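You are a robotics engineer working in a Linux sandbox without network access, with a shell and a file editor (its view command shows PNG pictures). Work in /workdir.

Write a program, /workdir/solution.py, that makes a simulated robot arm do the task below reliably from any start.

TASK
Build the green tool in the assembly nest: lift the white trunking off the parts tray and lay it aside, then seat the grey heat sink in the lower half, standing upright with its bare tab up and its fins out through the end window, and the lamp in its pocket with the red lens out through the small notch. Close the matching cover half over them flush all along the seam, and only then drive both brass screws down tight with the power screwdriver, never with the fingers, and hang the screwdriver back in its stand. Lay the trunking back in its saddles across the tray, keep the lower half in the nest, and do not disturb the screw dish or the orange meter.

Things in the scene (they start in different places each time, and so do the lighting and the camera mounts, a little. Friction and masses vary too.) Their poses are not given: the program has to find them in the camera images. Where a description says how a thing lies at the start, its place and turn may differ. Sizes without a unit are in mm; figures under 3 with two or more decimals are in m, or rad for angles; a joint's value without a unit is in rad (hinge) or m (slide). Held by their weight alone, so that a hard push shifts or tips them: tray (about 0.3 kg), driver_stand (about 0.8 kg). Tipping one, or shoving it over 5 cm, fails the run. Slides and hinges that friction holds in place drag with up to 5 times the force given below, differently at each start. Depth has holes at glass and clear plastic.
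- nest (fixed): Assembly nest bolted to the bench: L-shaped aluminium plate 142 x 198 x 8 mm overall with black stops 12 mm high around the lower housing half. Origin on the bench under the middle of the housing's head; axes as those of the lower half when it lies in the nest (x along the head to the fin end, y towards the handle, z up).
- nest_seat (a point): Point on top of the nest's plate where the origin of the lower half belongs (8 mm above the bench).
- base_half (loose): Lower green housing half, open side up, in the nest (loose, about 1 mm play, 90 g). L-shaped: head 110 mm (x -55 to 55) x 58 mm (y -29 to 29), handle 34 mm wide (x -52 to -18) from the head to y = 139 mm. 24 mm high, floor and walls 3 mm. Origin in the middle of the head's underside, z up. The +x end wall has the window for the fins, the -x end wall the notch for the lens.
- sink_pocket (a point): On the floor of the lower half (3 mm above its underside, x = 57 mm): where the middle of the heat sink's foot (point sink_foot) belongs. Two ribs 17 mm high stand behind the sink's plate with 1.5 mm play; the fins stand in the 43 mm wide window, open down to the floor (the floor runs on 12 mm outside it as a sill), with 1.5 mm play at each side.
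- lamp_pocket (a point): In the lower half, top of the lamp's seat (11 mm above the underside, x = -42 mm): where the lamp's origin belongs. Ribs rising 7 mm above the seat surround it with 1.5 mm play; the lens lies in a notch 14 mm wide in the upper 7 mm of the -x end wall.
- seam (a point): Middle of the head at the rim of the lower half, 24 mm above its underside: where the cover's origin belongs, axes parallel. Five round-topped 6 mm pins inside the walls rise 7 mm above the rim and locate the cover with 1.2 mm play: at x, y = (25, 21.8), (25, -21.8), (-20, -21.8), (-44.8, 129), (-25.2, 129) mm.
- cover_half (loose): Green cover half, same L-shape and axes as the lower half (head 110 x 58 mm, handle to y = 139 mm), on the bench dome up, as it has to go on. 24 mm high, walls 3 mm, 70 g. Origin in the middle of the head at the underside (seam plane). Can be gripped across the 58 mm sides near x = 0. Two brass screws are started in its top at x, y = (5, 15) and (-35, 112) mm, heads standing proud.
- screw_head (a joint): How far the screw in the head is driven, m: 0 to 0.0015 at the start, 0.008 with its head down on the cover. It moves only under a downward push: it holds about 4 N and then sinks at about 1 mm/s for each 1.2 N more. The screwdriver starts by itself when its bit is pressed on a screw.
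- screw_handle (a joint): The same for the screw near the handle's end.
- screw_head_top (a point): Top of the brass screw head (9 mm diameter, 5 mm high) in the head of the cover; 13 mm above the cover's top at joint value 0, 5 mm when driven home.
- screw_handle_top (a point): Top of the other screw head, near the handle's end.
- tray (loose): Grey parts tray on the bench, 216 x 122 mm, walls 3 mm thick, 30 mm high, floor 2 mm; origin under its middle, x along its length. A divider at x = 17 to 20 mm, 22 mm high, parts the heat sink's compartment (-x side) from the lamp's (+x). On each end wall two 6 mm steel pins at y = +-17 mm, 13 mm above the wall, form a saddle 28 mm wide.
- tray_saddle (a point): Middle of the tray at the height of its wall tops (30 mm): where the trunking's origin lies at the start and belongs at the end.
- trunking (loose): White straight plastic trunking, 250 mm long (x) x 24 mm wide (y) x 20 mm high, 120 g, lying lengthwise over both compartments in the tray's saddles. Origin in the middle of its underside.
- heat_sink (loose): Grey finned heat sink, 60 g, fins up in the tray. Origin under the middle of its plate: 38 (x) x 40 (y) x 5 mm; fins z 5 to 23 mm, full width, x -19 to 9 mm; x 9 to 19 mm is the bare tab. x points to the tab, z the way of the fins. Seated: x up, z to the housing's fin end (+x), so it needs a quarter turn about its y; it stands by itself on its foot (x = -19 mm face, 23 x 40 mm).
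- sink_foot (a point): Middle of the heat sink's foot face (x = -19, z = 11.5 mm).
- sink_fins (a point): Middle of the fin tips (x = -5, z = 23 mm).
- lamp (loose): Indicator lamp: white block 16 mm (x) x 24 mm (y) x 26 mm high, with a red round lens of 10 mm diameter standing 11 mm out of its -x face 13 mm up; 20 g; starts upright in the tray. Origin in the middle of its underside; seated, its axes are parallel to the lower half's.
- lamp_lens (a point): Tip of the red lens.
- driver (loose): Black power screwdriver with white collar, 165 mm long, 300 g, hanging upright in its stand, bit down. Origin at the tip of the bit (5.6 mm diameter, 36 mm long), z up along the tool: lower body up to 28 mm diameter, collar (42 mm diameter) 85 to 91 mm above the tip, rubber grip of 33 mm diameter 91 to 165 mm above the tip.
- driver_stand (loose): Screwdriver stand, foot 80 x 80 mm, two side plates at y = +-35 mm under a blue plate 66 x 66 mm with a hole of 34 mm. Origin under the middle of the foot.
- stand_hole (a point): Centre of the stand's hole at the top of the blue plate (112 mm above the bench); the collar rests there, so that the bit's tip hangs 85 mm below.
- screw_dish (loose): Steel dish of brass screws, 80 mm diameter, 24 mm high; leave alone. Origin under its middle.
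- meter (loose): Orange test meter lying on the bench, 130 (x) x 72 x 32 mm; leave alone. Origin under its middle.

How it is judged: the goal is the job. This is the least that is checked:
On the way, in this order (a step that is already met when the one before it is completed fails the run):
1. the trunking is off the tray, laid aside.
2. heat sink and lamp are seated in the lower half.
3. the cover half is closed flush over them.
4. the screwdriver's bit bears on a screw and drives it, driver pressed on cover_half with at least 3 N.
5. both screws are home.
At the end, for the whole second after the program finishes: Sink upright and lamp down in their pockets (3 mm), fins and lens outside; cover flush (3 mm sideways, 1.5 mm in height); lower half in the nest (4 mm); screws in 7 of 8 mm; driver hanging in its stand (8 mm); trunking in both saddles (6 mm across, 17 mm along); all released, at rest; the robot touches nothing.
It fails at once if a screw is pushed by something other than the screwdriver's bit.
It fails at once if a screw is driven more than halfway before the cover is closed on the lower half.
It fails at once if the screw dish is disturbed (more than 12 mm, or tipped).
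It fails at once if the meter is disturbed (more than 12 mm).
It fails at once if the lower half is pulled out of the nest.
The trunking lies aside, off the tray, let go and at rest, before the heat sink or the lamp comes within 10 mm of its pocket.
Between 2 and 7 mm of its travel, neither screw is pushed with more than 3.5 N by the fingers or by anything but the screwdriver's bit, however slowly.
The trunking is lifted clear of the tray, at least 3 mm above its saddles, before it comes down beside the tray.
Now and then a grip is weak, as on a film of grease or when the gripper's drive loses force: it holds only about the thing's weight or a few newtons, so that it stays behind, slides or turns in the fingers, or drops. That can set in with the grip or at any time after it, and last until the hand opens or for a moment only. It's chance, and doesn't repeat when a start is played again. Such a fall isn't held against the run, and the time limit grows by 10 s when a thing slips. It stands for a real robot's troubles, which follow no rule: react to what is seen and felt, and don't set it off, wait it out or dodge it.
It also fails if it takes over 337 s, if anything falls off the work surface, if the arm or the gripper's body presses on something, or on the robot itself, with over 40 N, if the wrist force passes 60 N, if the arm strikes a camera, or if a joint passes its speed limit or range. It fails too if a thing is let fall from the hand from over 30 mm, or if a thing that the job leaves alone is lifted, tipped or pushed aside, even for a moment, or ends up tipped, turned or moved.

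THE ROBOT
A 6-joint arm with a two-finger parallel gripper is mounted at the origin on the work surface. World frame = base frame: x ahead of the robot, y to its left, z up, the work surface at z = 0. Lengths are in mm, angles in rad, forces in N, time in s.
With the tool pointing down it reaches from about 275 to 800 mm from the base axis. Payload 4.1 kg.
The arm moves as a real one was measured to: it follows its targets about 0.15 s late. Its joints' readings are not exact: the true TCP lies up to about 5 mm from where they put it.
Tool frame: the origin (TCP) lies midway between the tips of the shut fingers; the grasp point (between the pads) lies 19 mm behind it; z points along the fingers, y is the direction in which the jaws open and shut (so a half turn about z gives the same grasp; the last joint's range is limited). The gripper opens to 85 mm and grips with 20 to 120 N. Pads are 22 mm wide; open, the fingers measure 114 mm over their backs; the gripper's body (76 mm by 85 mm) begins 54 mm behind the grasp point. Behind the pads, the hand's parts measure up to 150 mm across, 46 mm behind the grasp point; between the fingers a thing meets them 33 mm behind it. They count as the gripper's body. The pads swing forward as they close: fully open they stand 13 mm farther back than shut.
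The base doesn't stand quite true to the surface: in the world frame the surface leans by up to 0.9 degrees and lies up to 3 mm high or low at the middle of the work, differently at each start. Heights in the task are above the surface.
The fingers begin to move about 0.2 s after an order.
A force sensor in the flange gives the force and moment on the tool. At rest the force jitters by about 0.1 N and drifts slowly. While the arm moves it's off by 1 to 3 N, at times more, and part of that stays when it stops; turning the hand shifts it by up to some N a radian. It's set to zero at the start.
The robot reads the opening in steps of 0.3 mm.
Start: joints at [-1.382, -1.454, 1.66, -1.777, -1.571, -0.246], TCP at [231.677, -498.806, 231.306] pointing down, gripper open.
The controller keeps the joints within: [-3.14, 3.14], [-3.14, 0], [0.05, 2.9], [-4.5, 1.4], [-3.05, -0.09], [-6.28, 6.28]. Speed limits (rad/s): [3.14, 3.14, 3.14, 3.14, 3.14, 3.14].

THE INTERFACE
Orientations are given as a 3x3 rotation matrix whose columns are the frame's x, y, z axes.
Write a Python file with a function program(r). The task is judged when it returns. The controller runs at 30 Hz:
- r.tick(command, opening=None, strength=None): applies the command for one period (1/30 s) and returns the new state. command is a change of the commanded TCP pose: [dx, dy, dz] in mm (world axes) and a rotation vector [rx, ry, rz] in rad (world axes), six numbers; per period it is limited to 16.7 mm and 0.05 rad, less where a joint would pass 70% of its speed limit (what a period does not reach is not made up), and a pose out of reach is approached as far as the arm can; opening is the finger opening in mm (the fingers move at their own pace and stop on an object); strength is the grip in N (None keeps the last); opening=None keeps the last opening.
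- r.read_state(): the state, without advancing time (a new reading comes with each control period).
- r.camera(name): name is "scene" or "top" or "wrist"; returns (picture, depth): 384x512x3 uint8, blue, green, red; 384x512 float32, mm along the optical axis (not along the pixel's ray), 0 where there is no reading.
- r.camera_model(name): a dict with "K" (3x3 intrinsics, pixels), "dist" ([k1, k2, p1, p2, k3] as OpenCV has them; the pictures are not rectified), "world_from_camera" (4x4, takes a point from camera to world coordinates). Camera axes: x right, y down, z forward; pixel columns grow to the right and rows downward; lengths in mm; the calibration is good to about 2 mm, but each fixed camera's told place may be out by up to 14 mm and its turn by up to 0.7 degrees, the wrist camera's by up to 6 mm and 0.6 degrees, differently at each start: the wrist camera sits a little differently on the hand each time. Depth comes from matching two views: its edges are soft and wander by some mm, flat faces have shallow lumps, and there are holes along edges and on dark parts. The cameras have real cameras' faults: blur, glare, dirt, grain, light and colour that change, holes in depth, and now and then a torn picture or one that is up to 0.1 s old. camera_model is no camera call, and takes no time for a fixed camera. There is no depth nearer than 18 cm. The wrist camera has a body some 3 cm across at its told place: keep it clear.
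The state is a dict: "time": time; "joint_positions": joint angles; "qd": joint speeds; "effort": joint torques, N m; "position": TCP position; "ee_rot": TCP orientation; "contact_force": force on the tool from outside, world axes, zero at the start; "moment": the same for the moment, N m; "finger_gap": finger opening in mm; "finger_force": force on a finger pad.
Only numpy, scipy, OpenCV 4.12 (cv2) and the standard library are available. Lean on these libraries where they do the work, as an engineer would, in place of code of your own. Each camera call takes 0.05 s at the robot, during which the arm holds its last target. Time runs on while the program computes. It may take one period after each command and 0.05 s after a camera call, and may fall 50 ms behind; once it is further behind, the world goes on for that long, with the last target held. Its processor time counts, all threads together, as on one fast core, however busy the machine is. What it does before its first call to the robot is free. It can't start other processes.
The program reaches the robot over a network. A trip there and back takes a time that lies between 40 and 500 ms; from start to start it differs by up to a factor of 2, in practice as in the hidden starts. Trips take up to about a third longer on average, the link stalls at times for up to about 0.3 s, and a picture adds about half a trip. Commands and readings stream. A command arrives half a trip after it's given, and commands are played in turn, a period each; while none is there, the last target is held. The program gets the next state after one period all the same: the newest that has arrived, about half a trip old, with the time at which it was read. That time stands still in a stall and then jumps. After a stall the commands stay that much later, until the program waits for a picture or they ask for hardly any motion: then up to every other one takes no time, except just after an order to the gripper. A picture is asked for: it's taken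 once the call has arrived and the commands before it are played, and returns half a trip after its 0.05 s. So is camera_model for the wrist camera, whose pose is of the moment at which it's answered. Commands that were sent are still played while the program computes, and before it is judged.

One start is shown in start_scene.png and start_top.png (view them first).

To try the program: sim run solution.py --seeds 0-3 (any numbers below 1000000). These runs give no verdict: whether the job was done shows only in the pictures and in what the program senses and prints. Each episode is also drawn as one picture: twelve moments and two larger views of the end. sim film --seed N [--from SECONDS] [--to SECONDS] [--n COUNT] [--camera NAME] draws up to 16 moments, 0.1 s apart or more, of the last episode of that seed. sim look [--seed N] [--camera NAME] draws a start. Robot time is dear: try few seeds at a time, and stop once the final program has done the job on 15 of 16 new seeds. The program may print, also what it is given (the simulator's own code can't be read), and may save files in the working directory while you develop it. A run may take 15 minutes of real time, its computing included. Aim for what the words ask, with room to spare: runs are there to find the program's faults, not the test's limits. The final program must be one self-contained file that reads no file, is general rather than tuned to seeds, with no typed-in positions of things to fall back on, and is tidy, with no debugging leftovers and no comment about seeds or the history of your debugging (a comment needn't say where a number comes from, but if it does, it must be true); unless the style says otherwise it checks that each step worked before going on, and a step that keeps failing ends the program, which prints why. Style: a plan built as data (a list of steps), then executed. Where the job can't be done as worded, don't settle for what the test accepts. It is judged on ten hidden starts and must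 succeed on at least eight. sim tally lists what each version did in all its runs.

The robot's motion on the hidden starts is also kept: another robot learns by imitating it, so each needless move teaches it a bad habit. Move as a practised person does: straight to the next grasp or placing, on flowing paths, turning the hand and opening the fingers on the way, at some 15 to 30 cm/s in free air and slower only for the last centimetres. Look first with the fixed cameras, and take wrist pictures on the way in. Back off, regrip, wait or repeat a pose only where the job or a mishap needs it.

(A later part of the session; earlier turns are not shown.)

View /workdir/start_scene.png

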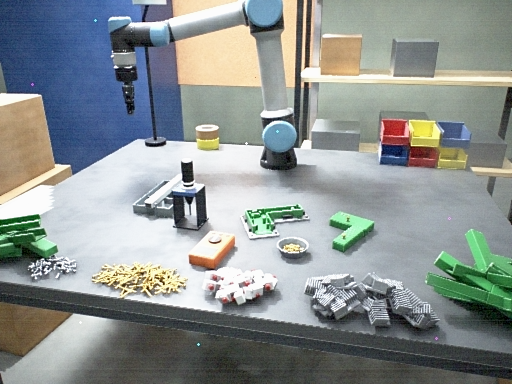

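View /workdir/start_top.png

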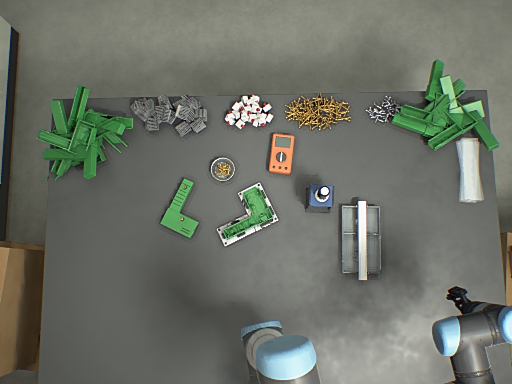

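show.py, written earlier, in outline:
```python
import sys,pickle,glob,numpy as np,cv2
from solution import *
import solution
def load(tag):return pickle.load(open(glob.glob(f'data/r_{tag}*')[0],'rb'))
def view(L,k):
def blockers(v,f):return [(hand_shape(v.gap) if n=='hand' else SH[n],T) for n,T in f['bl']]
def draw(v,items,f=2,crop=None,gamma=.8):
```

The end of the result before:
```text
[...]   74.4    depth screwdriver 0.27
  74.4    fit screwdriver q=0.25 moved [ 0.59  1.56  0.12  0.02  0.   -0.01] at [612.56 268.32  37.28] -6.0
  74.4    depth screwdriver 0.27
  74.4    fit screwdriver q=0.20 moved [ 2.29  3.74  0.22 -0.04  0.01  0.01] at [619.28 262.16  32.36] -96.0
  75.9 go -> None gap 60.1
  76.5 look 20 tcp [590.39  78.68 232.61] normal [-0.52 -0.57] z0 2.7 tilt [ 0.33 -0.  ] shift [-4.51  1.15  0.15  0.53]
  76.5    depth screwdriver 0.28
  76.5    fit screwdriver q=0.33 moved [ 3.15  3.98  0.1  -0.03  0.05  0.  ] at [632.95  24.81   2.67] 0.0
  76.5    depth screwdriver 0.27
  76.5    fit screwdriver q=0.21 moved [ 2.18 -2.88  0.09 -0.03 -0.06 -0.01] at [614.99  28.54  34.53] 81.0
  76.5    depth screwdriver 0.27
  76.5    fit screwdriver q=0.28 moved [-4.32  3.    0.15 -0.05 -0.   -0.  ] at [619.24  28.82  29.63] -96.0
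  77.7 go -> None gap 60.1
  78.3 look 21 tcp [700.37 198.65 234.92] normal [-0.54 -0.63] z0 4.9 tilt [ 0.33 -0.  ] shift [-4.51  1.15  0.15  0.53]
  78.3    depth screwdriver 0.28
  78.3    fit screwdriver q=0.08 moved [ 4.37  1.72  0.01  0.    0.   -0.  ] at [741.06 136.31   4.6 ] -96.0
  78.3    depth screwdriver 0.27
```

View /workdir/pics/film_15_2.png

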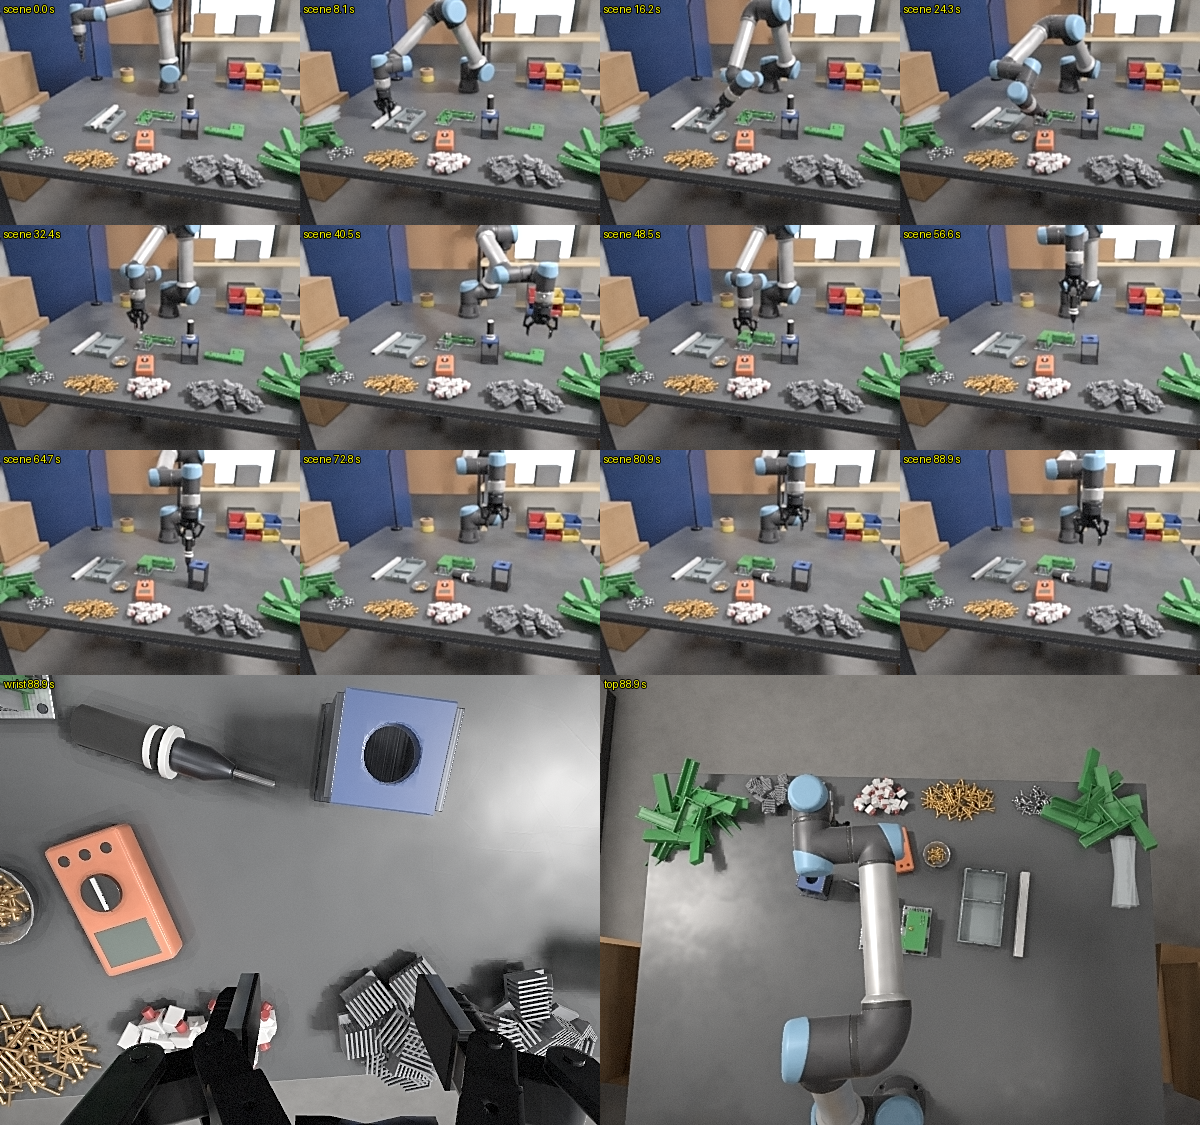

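```bash
cd /workdir; cat > tk.py <<'E'
from show import *
L=load(sys.argv[1]);a,b=float(sys.argv[2]),float(sys.argv[3]);n=int(sys.argv[4]) if len(sys.argv)>4 else 4
K=L['ticks'];K=K[(K[:,0]>a)&(K[:,0]<b)][::n]
for k in K:print(f"{k[0]:.2f} z={k[9]:.2f} lag",k[1:4]-k[7:10],'F',k[10:13].round(1),f"gap {k[13]:.1f} ff {k[14]:.0f}",'M',k[15:18])
E
python3 tk.py 17528 59 63.2 5; python3 show.py 17419 | cut -c1-150 | grep -v "depth\|go ->" | head -64; python3 show.py 17528 m 3 4 5 6 8 9 11 13 14
```

View /workdir/m.png

```text
59.03 z=198.20 lag [ 0.14 -0.03 -0.85] F [-2.8 -0.1 -2.2] gap 31.1 ff 99 M [0.01 0.05 0.05]
59.20 z=197.63 lag [ 0.08 -0.02 -0.95] F [-3.5  0.4 -0.1] gap 31.1 ff 99 M [0.06 0.13 0.05]
59.36 z=197.26 lag [-0.04  0.   -1.25] F [-3.8  0.4  3.8] gap 31.1 ff 99 M [0.16 0.29 0.05]
59.53 z=196.79 lag [-0.14  0.03 -1.44] F [-4.5  0.6  6.5] gap 31.1 ff 100 M [0.23 0.4  0.05]
59.70 z=196.23 lag [-0.19  0.04 -1.55] F [-4.1  0.7  7.4] gap 31.1 ff 100 M [0.27 0.45 0.05]
59.87 z=195.62 lag [-0.21  0.04 -1.6 ] F [-4.6  0.4  8.6] gap 31.1 ff 100 M [0.3  0.46 0.05]
60.03 z=194.97 lag [-0.22  0.04 -1.62] F [-4.3  0.4  8.2] gap 31.1 ff 100 M [0.3  0.48 0.06]
60.19 z=194.36 lag [-0.23  0.04 -1.67] F [-4.8  0.3  8.4] gap 31.1 ff 100 M [0.32 0.49 0.07]
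60.37 z=193.67 lag [-0.24  0.04 -1.65] F [-5.2  0.3  8.9] gap 31.1 ff 100 M [0.33 0.49 0.06]
60.52 z=193.04 lag [-0.24  0.04 -1.69] F [-4.9  0.4  8.8] gap 31.1 ff 100 M [0.33 0.49 0.06]
60.70 z=192.33 lag [-0.24  0.04 -1.65] F [-4.8  0.5  8.7] gap 31.1 ff 100 M [0.34 0.49 0.06]
60.87 z=191.67 lag [-0.24  0.04 -1.65] F [-4.8  0.3  8.9] gap 31.1 ff 100 M [0.34 0.5  0.06]
61.03 z=191.00 lag [-0.24  0.04 -1.4 ] F [-5.   0.5  8.6] gap 31.1 ff 100 M [0.34 0.5  0.06]
61.19 z=190.45 lag [-0.22  0.04 -1.27] F [-5.   0.1  8.5] gap 31.1 ff 100 M [0.32 0.48 0.06]
61.37 z=189.95 lag [-0.21  0.03 -1.19] F [-4.5 -0.1  7.8] gap 31.1 ff 100 M [0.31 0.45 0.06]
61.53 z=189.51 lag [-0.2   0.03 -1.16] F [-4.5  0.   7.4] gap 31.1 ff 100 M [0.31 0.44 0.06]
61.70 z=189.16 lag [-0.24  0.04 -1.23] F [-4.7  0.1  8.9] gap 31.1 ff 100 M [0.35 0.51 0.06]
61.87 z=188.89 lag [-0.31  0.06 -1.38] F [-5.1  0.4 11.4] gap 31.1 ff 100 M [0.4  0.59 0.07]
62.03 z=188.63 lag [-0.39  0.08 -1.53] F [-5.5  0.3 13.1] gap 31.1 ff 100 M [0.44 0.67 0.07]
62.20 z=188.36 lag [-0.46  0.1  -1.68] F [-5.4  1.1 15.3] gap 31.1 ff 101 M [0.47 0.75 0.07]
62.37 z=187.52 lag [-0.19  0.04 -1.25] F [-2.6 -0.2 -2.7] gap 31.1 ff 99 M [ 0.01 -0.07  0.05]
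62.53 z=186.34 lag [ 0.13 -0.04 -0.49] F [-2.2 -0.6 -2.1] gap 31.1 ff 99 M [ 0.   -0.01  0.03]
62.70 z=185.91 lag [ 0.13 -0.03 -0.48] F [-2.8 -0.9 -2.2] gap 31.1 ff 99 M [ 0.01 -0.02  0.04]
62.86 z=185.51 lag [ 0.13 -0.03 -0.39] F [-2.6 -0.7 -2.7] gap 31.1 ff 99 M [ 0.01 -0.02  0.04]
63.03 z=185.21 lag [ 0.05 -0.03  0.02] F [-2.7 -0.3  0.1] gap 31.1 ff 99 M [0.08 0.08 0.05]
   1.0    fit pads q=0.87 moved [-2.22 -3.73 -1.4   0.   -0.   -0.13] at [-2.22 -3.73 -1.4 ] -0.1
   1.0 look 1 tcp [ 231.68 -498.81  231.31] normal [0.55 0.21] z0 7.8 tilt [0.1  0.01] shift [-2.22 -3.73 -1.4  -0.13]
   5.0    fit pads q=0.88 moved [ 0.01 -0.06 -0.01  0.   -0.   -0.13] at [-2.21 -3.79 -1.42] -0.3
   5.0 look 2 tcp [408. 288. 169.] normal [ 0.56 -0.18] z0 4.5 tilt [ 0.01 -0.03] shift [-2.22 -3.76 -1.41 -0.19]
   5.0    fit trunking q=0.63 moved [-0.45 -3.83 -2.64 -0.14 -0.01  0.33] at [419.52 270.17  31.73] 0.3
   5.0    fit tray q=0.93 moved [-0.03  0.27 -0.56 -0.   -0.02  0.24] at [421.48 270.45   3.79] 0.2
   7.3 grip -> None gap 22.6
  11.3 press -> True gap 22.6
  11.4 lower -> -2.5346229236079543 gap 22.6
  11.8 release -> None gap 38.4
  13.8 look 3 tcp [413.99 270.42 134.42] normal [ 0.54 -0.16] z0 4.4 tilt [ 0.01 -0.03] shift [-2.22 -3.76 -1.41 -0.19]
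  13.8    fit trunking q=0.83 moved [-0.04  3.24 -7.71  0.24  0.05  0.02] at [419.36 385.45  -5.52] 0.4
  13.8    fit tray q=0.88 moved [ 0.32 -0.28  0.05  0.    0.01  0.01] at [421.81 270.17   3.84] 0.2
  13.8    fit heat sink q=0.85 moved [ 0.25  3.62 -0.6  -0.02  0.03 -1.44] at [374.21 269.66   6.13] 100.6
  13.8    fit lamp q=0.99 moved [ 0.19 -0.72 -0.65  0.    0.    0.91] at [487.68 271.43   5.02] -23.1
  16.5 look 4 tcp [367.25 309.68  64.98] normal [ 0.22 -0.35] z0 4.3 tilt [0.02 0.28] shift [-2.22 -3.76 -1.41 -0.19]
  16.5    fit heat sink q=0.78 moved [ 0.49  0.3  -0.3   0.01  0.21  0.61] at [373.83 270.09   5.84] 101.2
  18.2 grip -> None gap 37.8
  21.7 look 5 tcp [654.19  66.36  77.07] normal [0.2  0.36] z0 1.9 tilt [-0.09  0.17] shift [-2.22 -3.76 -1.41 -0.19]
  21.7    fit heat sink q=0.83 moved [-0.79  0.06  1.11  0.12 -0.08  0.24] at [640.99  60.59  75.13] 3.7
  21.7    fit lower half q=0.84 moved [-2.63  0.05  0.33 -0.16 -0.02 -0.44] at [597.07  39.22  10.65] 22.1
  25.9 press -> True gap 37.5
  26.0 lower -> -0.9719043672533243 gap 37.5
  26.4 release -> None gap 52.8
  28.8 look 6 tcp [679.82  74.63  65.75] normal [0.2  0.36] z0 1.6 tilt [-0.1   0.16] shift [-2.22 -3.76 -1.41 -0.19]
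  28.8    fit lower half q=0.79 moved [-0.63  0.26 -0.67 -0.05 -0.   -0.14] at [596.39  39.22   9.98] 21.9
  28.8    fit heat sink q=0.82 moved [ 1.14  0.07 -0.37 -0.16 -0.84  0.02] at [639.7   56.85  31.35] 159.9
  33.0 look 7 tcp [488.4  271.22  80.52] normal [ 0.34 -0.04] z0 3.5 tilt [-0.1   0.17] shift [-2.22 -3.76 -1.41 -0.19]
  33.0    fit lamp q=0.91 moved [-1.11  0.32 -2.87  0.02  0.02  0.8 ] at [486.77 272.17   2.16] -22.3
  34.8 grip -> None gap 22.9
  37.3 look 8 tcp [557.49  23.73  76.69] normal [0.33 0.12] z0 2.9 tilt [-0.09  0.16] shift [-2.22 -3.76 -1.41 -0.19]
  37.3    fit lamp q=0.94 moved [ 0.42  0.13 -1.43  0.13 -0.05  0.18] at [557.86  23.7   62.61] 21.7
  37.3    fit lower half q=0.87 moved [ 0.83 -1.35  0.54 -0.01 -0.07 -0.12] at [597.66  38.28  10.52] 21.8
  40.2 press -> True gap 22.9
  40.2 lower -> -1.662478701947729 gap 22.9
  40.7 release -> None gap 33.5
  42.2 look 9 tcp [558.49  22.89  89.13] normal [0.33 0.12] z0 2.9 tilt [-0.09  0.16] shift [-2.22 -3.76 -1.41 -0.19]
  42.2    fit lower half q=0.87 moved [-0.    0.12 -0.06 -0.03 -0.05 -0.01] at [597.62  38.39  10.46] 21.8
  42.2    fit lamp q=0.94 moved [ 1.35 -0.06 -0.89  0.02 -1.02  0.37] at [559.94  23.27  20.78] 22.2
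  44.2    fit pads q=0.84 moved [-0.07 -0.    0.14  0.   -0.    0.02] at [-2.29 -3.76 -1.27] -0.2
  44.2 look 10 tcp [ 438.43 -212.14  105.45] normal [0.44 0.31] z0 4.4 tilt [-0.1   0.16] shift [-2.24 -3.76 -1.37 -0.19]
  44.2    fit cover q=0.70 moved [ 0.95  2.68 -0.24  0.03 -0.07 -0.22] at [ 442.05 -215.44    4.13] 178.3
  46.2 grip -> None gap 56.4
  50.0 look 11 tcp [596.75  38.08  75.38] normal [0.34 0.11] z0 2.6 tilt [-0.09  0.16] shift [-2.24 -3.76 -1.37 -0.19]
  50.0    fit cover q=0.70 moved [ 0.1   0.25  1.45 -0.49  0.24  0.01] at [597.47  38.65  72.92] 21.8
  52.6 press -> True gap 56.4
  52.7 lower -> -0.08425826970521791 gap 56.4
  53.1 release -> None gap 71.7
  54.7 look 12 tcp [596.81  38.55 111.8 ] normal [0.35 0.11] z0 2.7 tilt [-0.09  0.16] shift [-2.24 -3.76 -1.37 -0.19]
  54.7    fit cover q=0.72 moved [ 0.5   0.27 -0.44  0.16 -0.61  0.02] at [598.09  38.89  34.01] 21.8
  57.1 look 13 tcp [ 599.73 -258.26  248.38] normal [0.4  0.28] z0 3.4 tilt [-0.09  0.16] shift [-2.24 -3.76 -1.37 -0.19]
  57.1    fit screwdriver q=0.76 moved [-0.44 -1.97 -0.69 -0.1  -0.14 -0.26] at [ 595.63 -259.47   29.77] -155.5
  57.1    fit stand q=0.26 moved [ 1.15 -0.49 -0.07  0.    0.01  1.07] at [ 597.22 -277.87    3.46] 4.1
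  57.4 look 14 tcp [ 599.73 -258.26  248.39] normal [0.39 0.27] z0 3.5 tilt [-0.09  0.16] shift [-2.24 -3.76 -1.37 -0.19]
  57.4    fit stand q=0.25 moved [ 1.12 -1.47 -0.02  0.   -0.    0.79] at [ 597.24 -278.85    3.54] 3.8
  58.3 look 15 tcp [ 597.8  -258.53  247.75] normal [0.4  0.28] z0 3.4 tilt [-0.09  0.16] shift [-2.24 -3.76 -1.37 -0.19]
  58.3    fit screwdriver q=0.81 moved [-0.03 -0.07 -0.96 -0.08 -0.29 -0.01] at [ 595.62 -259.4    28.81] -158.2
  58.3    fit stand q=0.27 moved [-0.94  0.96 -0.05  0.    0.   -1.94] at [ 597.01 -276.58    3.46] 4.1
  58.6 look 16 tcp [ 597.79 -258.53  247.74] normal [0.42 0.29] z0 3.4 tilt [-0.09  0.16] shift [-2.24 -3.76 -1.37 -0.19]
  58.6    fit stand q=0.27 moved [-0.94 -0.34 -0.02  0.    0.   -1.96] at [ 597.15 -277.88    3.53] 4.0
  59.5 look 17 tcp [ 598.29 -258.2   246.79] normal [0.41 0.28] z0 3.4 tilt [-0.09  0.16] shift [-2.24 -3.76 -1.37 -0.19]
  59.5    fit screwdriver q=0.81 moved [-0.11 -0.01  0.02 -0.07 -0.28 -0.01] at [ 595.72 -259.35   28.82] -158.2
  59.5    fit stand q=0.27 moved [ 1.11 -0.24 -0.01  0.    0.    0.98] at [ 597.17 -277.62    3.53] 4.0
  59.7 look 18 tcp [ 598.29 -258.2   246.78] normal [0.4  0.29] z0 3.4 tilt [-0.09  0.16] shift [-2.24 -3.76 -1.37 -0.19]
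```

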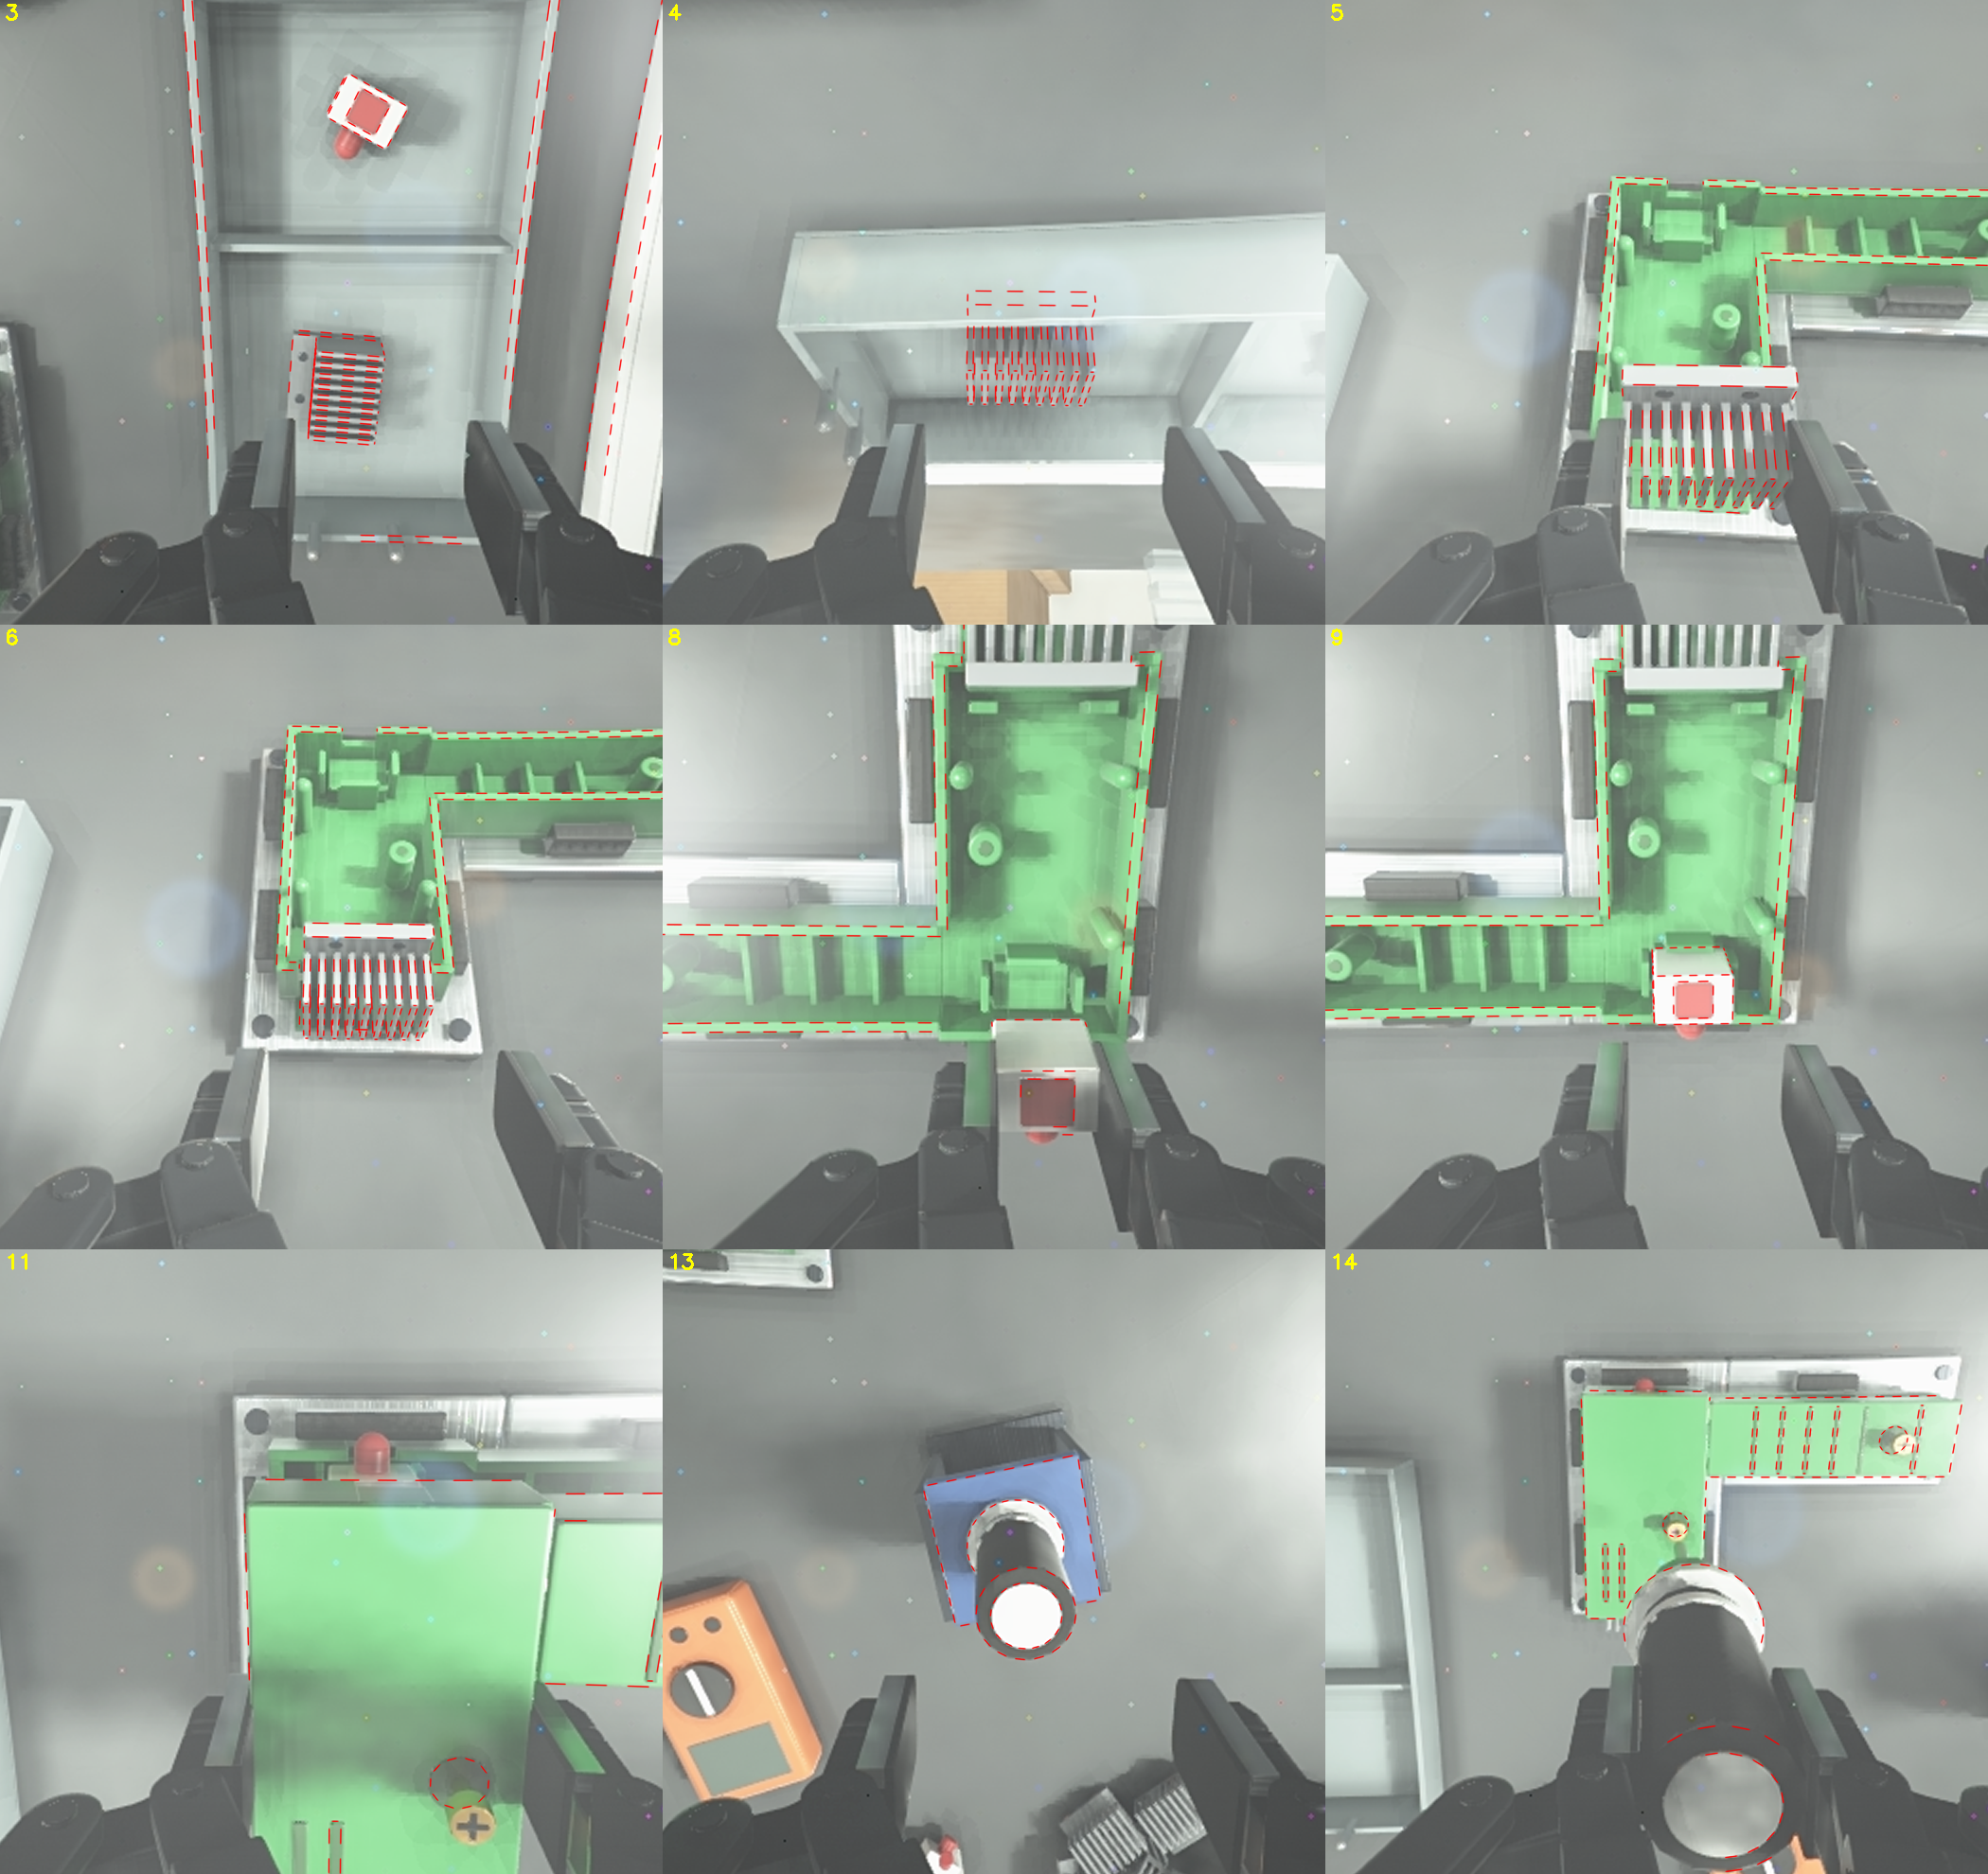

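```bash
cd /workdir; cat > v8.py <<'E'
from show import *
A=load('17528');B=load('17419')
ims=[draw(view(A,14),[],8,(230,160,330,260)),draw(view(A,8),[],8,(230,220,330,320)),draw(view(B,3),[],8,(70,120,170,220)),draw(view(A,13),[],8,(215,150,315,250))]
cv2.imwrite('m.png',tile(ims,2))
for L in (A,B):
    for k in (8,9):
        v=view(L,k);fb=[f for f in L['fits'] if f['k']==k and f['name']=='lower half'][0];g=fb['T']@SINK_POCKET.place
        T,q=fit_edges(v,SINK.shape,g,{0:3,1:3,5:2},(3,3,.02,.02,.02,3),fb['T']@pose((57,0,3)));print(k,q,apply(inv(fb['T'])@T,(-19,0,11.5)))
    k=9;g=fb['T']@LAMP_POCKET.place;S=Shape([],rectangle(-6,6,-6,6,26),4);T,q=fit_edges(v,S,g,{0:3,1:3,5:2},(3,3,.02,.02,.02,3));print('lamp',q,untwist(inv(g)@T))
E
python3 v8.py; python3 tk.py 17528 20.6 23.7 5;echo; python3 tk.py 17528 34.3 36.3 5; echo; python3 tk.py 17528 47.3 49.4 4
```

View /workdir/m.png

```text
8 0.8657073378562927 [58.27  0.15  3.  ]
9 0.8542736172676086 [58.34  0.12  3.  ]
lamp 0.9893129467964172 [ 0.89 -0.13 -0.    0.   -0.    0.6 ]
8 0.8960566520690918 [58.01  0.06  3.  ]
9 0.9023685455322266 [58.06  0.06  3.  ]
lamp 0.9918632507324219 [ 1.07 -0.25  0.    0.    0.   -0.44]
20.62 z=53.01 lag [ 0.03  0.02 -2.7 ] F [-2.3 -0.5  0. ] gap 37.5 ff 61 M [-0.12 -1.32  0.01]
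20.79 z=51.28 lag [ 0.03  0.02 -2.64] F [-2.1 -0.   0.2] gap 37.5 ff 61 M [-0.13 -1.32  0.01]
20.96 z=49.61 lag [ 0.03  0.01 -2.66] F [-1.8 -0.8  0.6] gap 37.5 ff 61 M [-0.13 -1.32  0.02]
21.12 z=47.89 lag [ 0.03  0.01 -2.66] F [-2.1 -0.3  0.6] gap 37.5 ff 61 M [-0.12 -1.32  0.01]
21.29 z=46.21 lag [ 0.03  0.02 -2.66] F [-2.  -0.   0.4] gap 37.5 ff 61 M [-0.12 -1.32  0.02]
21.45 z=44.61 lag [ 0.03  0.02 -2.74] F [-2.3 -0.6  0.5] gap 37.5 ff 61 M [-0.12 -1.32  0.01]
21.62 z=42.82 lag [ 0.03  0.02 -2.67] F [-2.1 -0.3  0.5] gap 37.5 ff 61 M [-0.12 -1.32  0.01]
21.79 z=41.13 lag [ 0.03  0.02 -2.65] F [-2.1 -0.6  0.8] gap 37.5 ff 61 M [-0.12 -1.32  0.01]
21.96 z=39.43 lag [ 0.03  0.02 -2.66] F [-1.8 -1.3  0.6] gap 37.5 ff 61 M [-0.11 -1.32  0.  ]
22.12 z=37.75 lag [ 0.03  0.02 -2.47] F [-1.7 -0.7  0.9] gap 37.5 ff 61 M [-0.12 -1.33  0.  ]
22.29 z=36.06 lag [ 0.03  0.01 -1.44] F [-1.8 -0.2  0.8] gap 37.5 ff 61 M [-0.12 -1.33  0.01]
22.45 z=35.06 lag [ 0.02  0.01 -1.11] F [-2.  -0.7  0.7] gap 37.5 ff 61 M [-0.11 -1.32 -0.  ]
22.62 z=34.31 lag [ 0.02  0.   -1.03] F [-2.  -1.3  0.4] gap 37.5 ff 61 M [-0.12 -1.33  0.01]
22.79 z=33.64 lag [ 0.02  0.01 -1.02] F [-2.4 -1.3  0.8] gap 37.5 ff 61 M [-0.11 -1.32  0.01]
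22.96 z=32.97 lag [ 0.02  0.01 -1.03] F [-2.6 -0.7  0.4] gap 37.5 ff 61 M [-0.11 -1.33  0.01]
23.12 z=32.50 lag [ 0.01  0.01 -1.22] F [-1.7 -0.5  6.4] gap 37.5 ff 61 M [-0.03 -0.45 -0.06]
23.29 z=32.32 lag [-0.06  0.    0.18] F [-0.7 -0.  12.9] gap 37.5 ff 62 M [ 0.13  0.75 -0.16]
23.46 z=32.57 lag [ 0.01  0.   -0.07] F [-2.6 -0.6  3.8] gap 37.5 ff 61 M [-0.07 -0.71 -0.02]
23.62 z=32.49 lag [ 0.01 -0.    0.02] F [-2.3 -0.7  1.4] gap 53.4 ff 0 M [-0.1  -1.21  0.02]

34.33 z=42.54 lag [ 0.04  0.02 -2.78] F [0.2 1.4 0.2] gap 22.9 ff 40 M [-0.01  0.   -0.  ]
34.47 z=41.11 lag [ 0.04  0.03 -2.96] F [ 0.4  1.5 -0.3] gap 22.9 ff 40 M [0. 0. 0.]
34.67 z=39.32 lag [ 0.05  0.01 -2.14] F [-0.1  1.7 -0.4] gap 22.9 ff 40 M [-0.   -0.   -0.01]
34.83 z=38.32 lag [ 0.03  0.02 -2.59] F [-0.4  1.4 -0.1] gap 22.9 ff 40 M [-0.01 -0.   -0.01]
35.00 z=36.56 lag [ 0.04  0.01 -1.5 ] F [-1.   1.3  0.4] gap 22.9 ff 40 M [-0.01  0.   -0.01]
35.17 z=35.55 lag [ 0.04  0.   -1.15] F [-0.5  1.5 -0.3] gap 22.9 ff 40 M [-0.   -0.   -0.01]
35.33 z=34.85 lag [ 0.04  0.01 -1.12] F [ 0.4  1.4 -0.2] gap 22.9 ff 40 M [-0.01  0.   -0.  ]
35.49 z=34.22 lag [ 0.03  0.01 -1.16] F [0.1 1.3 0.1] gap 22.9 ff 40 M [-0.01  0.01  0.  ]
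35.67 z=33.51 lag [ 0.04  0.01 -1.12] F [ 0.4  1.2 -0.1] gap 22.9 ff 40 M [-0.    0.01  0.  ]
35.83 z=32.90 lag [ 0.02  0.02 -1.17] F [-0.3  1.5  3.4] gap 22.9 ff 41 M [0.06 0.21 0.  ]
36.00 z=32.72 lag [-0.49  0.18  0.13] F [-1.3  2.3 13.9] gap 22.9 ff 42 M [0.25 0.52 0.01]
36.17 z=32.87 lag [-0.37  0.15 -0.02] F [0.4 1.6 2.8] gap 22.9 ff 41 M [-0.03 -0.14 -0.01]

47.33 z=48.18 lag [ 0.09  0.01 -3.45] F [-2.9 -0.7 -0.8] gap 56.4 ff 78 M [-0.01 -0.01  0.04]
47.46 z=45.56 lag [ 0.14 -0.01 -2.24] F [-3.  -0.7 -0.2] gap 56.4 ff 78 M [-0.02 -0.02  0.04]
47.60 z=44.61 lag [ 0.09  0.02 -2.78] F [-3.1 -0.7 -0.3] gap 56.4 ff 78 M [-0.02 -0.02  0.04]
47.73 z=43.27 lag [ 0.08  0.01 -2.68] F [-2.9 -0.6 -0. ] gap 56.4 ff 78 M [-0.02 -0.03  0.04]
47.87 z=41.83 lag [ 0.09  0.01 -2.7 ] F [-3.4  0.1 -0.5] gap 56.4 ff 78 M [-0.02 -0.02  0.04]
48.00 z=40.49 lag [ 0.08  0.01 -2.65] F [-2.7 -0.4 -0.9] gap 56.4 ff 78 M [-0.02 -0.02  0.04]
48.13 z=39.10 lag [ 0.09  0.01 -2.23] F [-2.7 -0.4 -0.8] gap 56.4 ff 78 M [-0.03 -0.02  0.04]
48.27 z=37.77 lag [ 0.08 -0.   -1.44] F [-2.7 -0.5 -0.8] gap 56.4 ff 78 M [-0.02 -0.01  0.04]
48.40 z=36.87 lag [ 0.09 -0.   -1.08] F [-2.3 -0.2 -0.5] gap 56.4 ff 78 M [-0.02 -0.02  0.04]
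48.53 z=36.28 lag [ 0.08 -0.   -1.02] F [-2.8 -0.6 -0.4] gap 56.4 ff 78 M [-0.02 -0.02  0.04]
48.67 z=35.74 lag [ 0.07 -0.   -1.01] F [-2.9 -0.6 -0.7] gap 56.4 ff 78 M [-0.02 -0.02  0.04]
48.80 z=35.29 lag [-0.   -0.01 -1.09] F [-2.9 -0.9  2.3] gap 56.4 ff 78 M [0.33 0.17 0.1 ]
48.93 z=34.93 lag [-0.15 -0.04 -1.26] F [-3.9 -0.6  6.3] gap 56.4 ff 79 M [0.81 0.37 0.18]
49.07 z=34.62 lag [-0.37 -0.08  0.23] F [-3.9 -0.6 10.8] gap 56.4 ff 79 M [1.41 0.31 0.11]
49.19 z=34.67 lag [-0.49 -0.11  0.18] F [-3.   0.2  9.1] gap 56.4 ff 79 M [1.34 0.12 0.06]
49.33 z=35.04 lag [-0.33 -0.08 -0.19] F [-2.3  0.2  2.5] gap 57.0 ff 50 M [ 0.45 -0.03  0.02]
```

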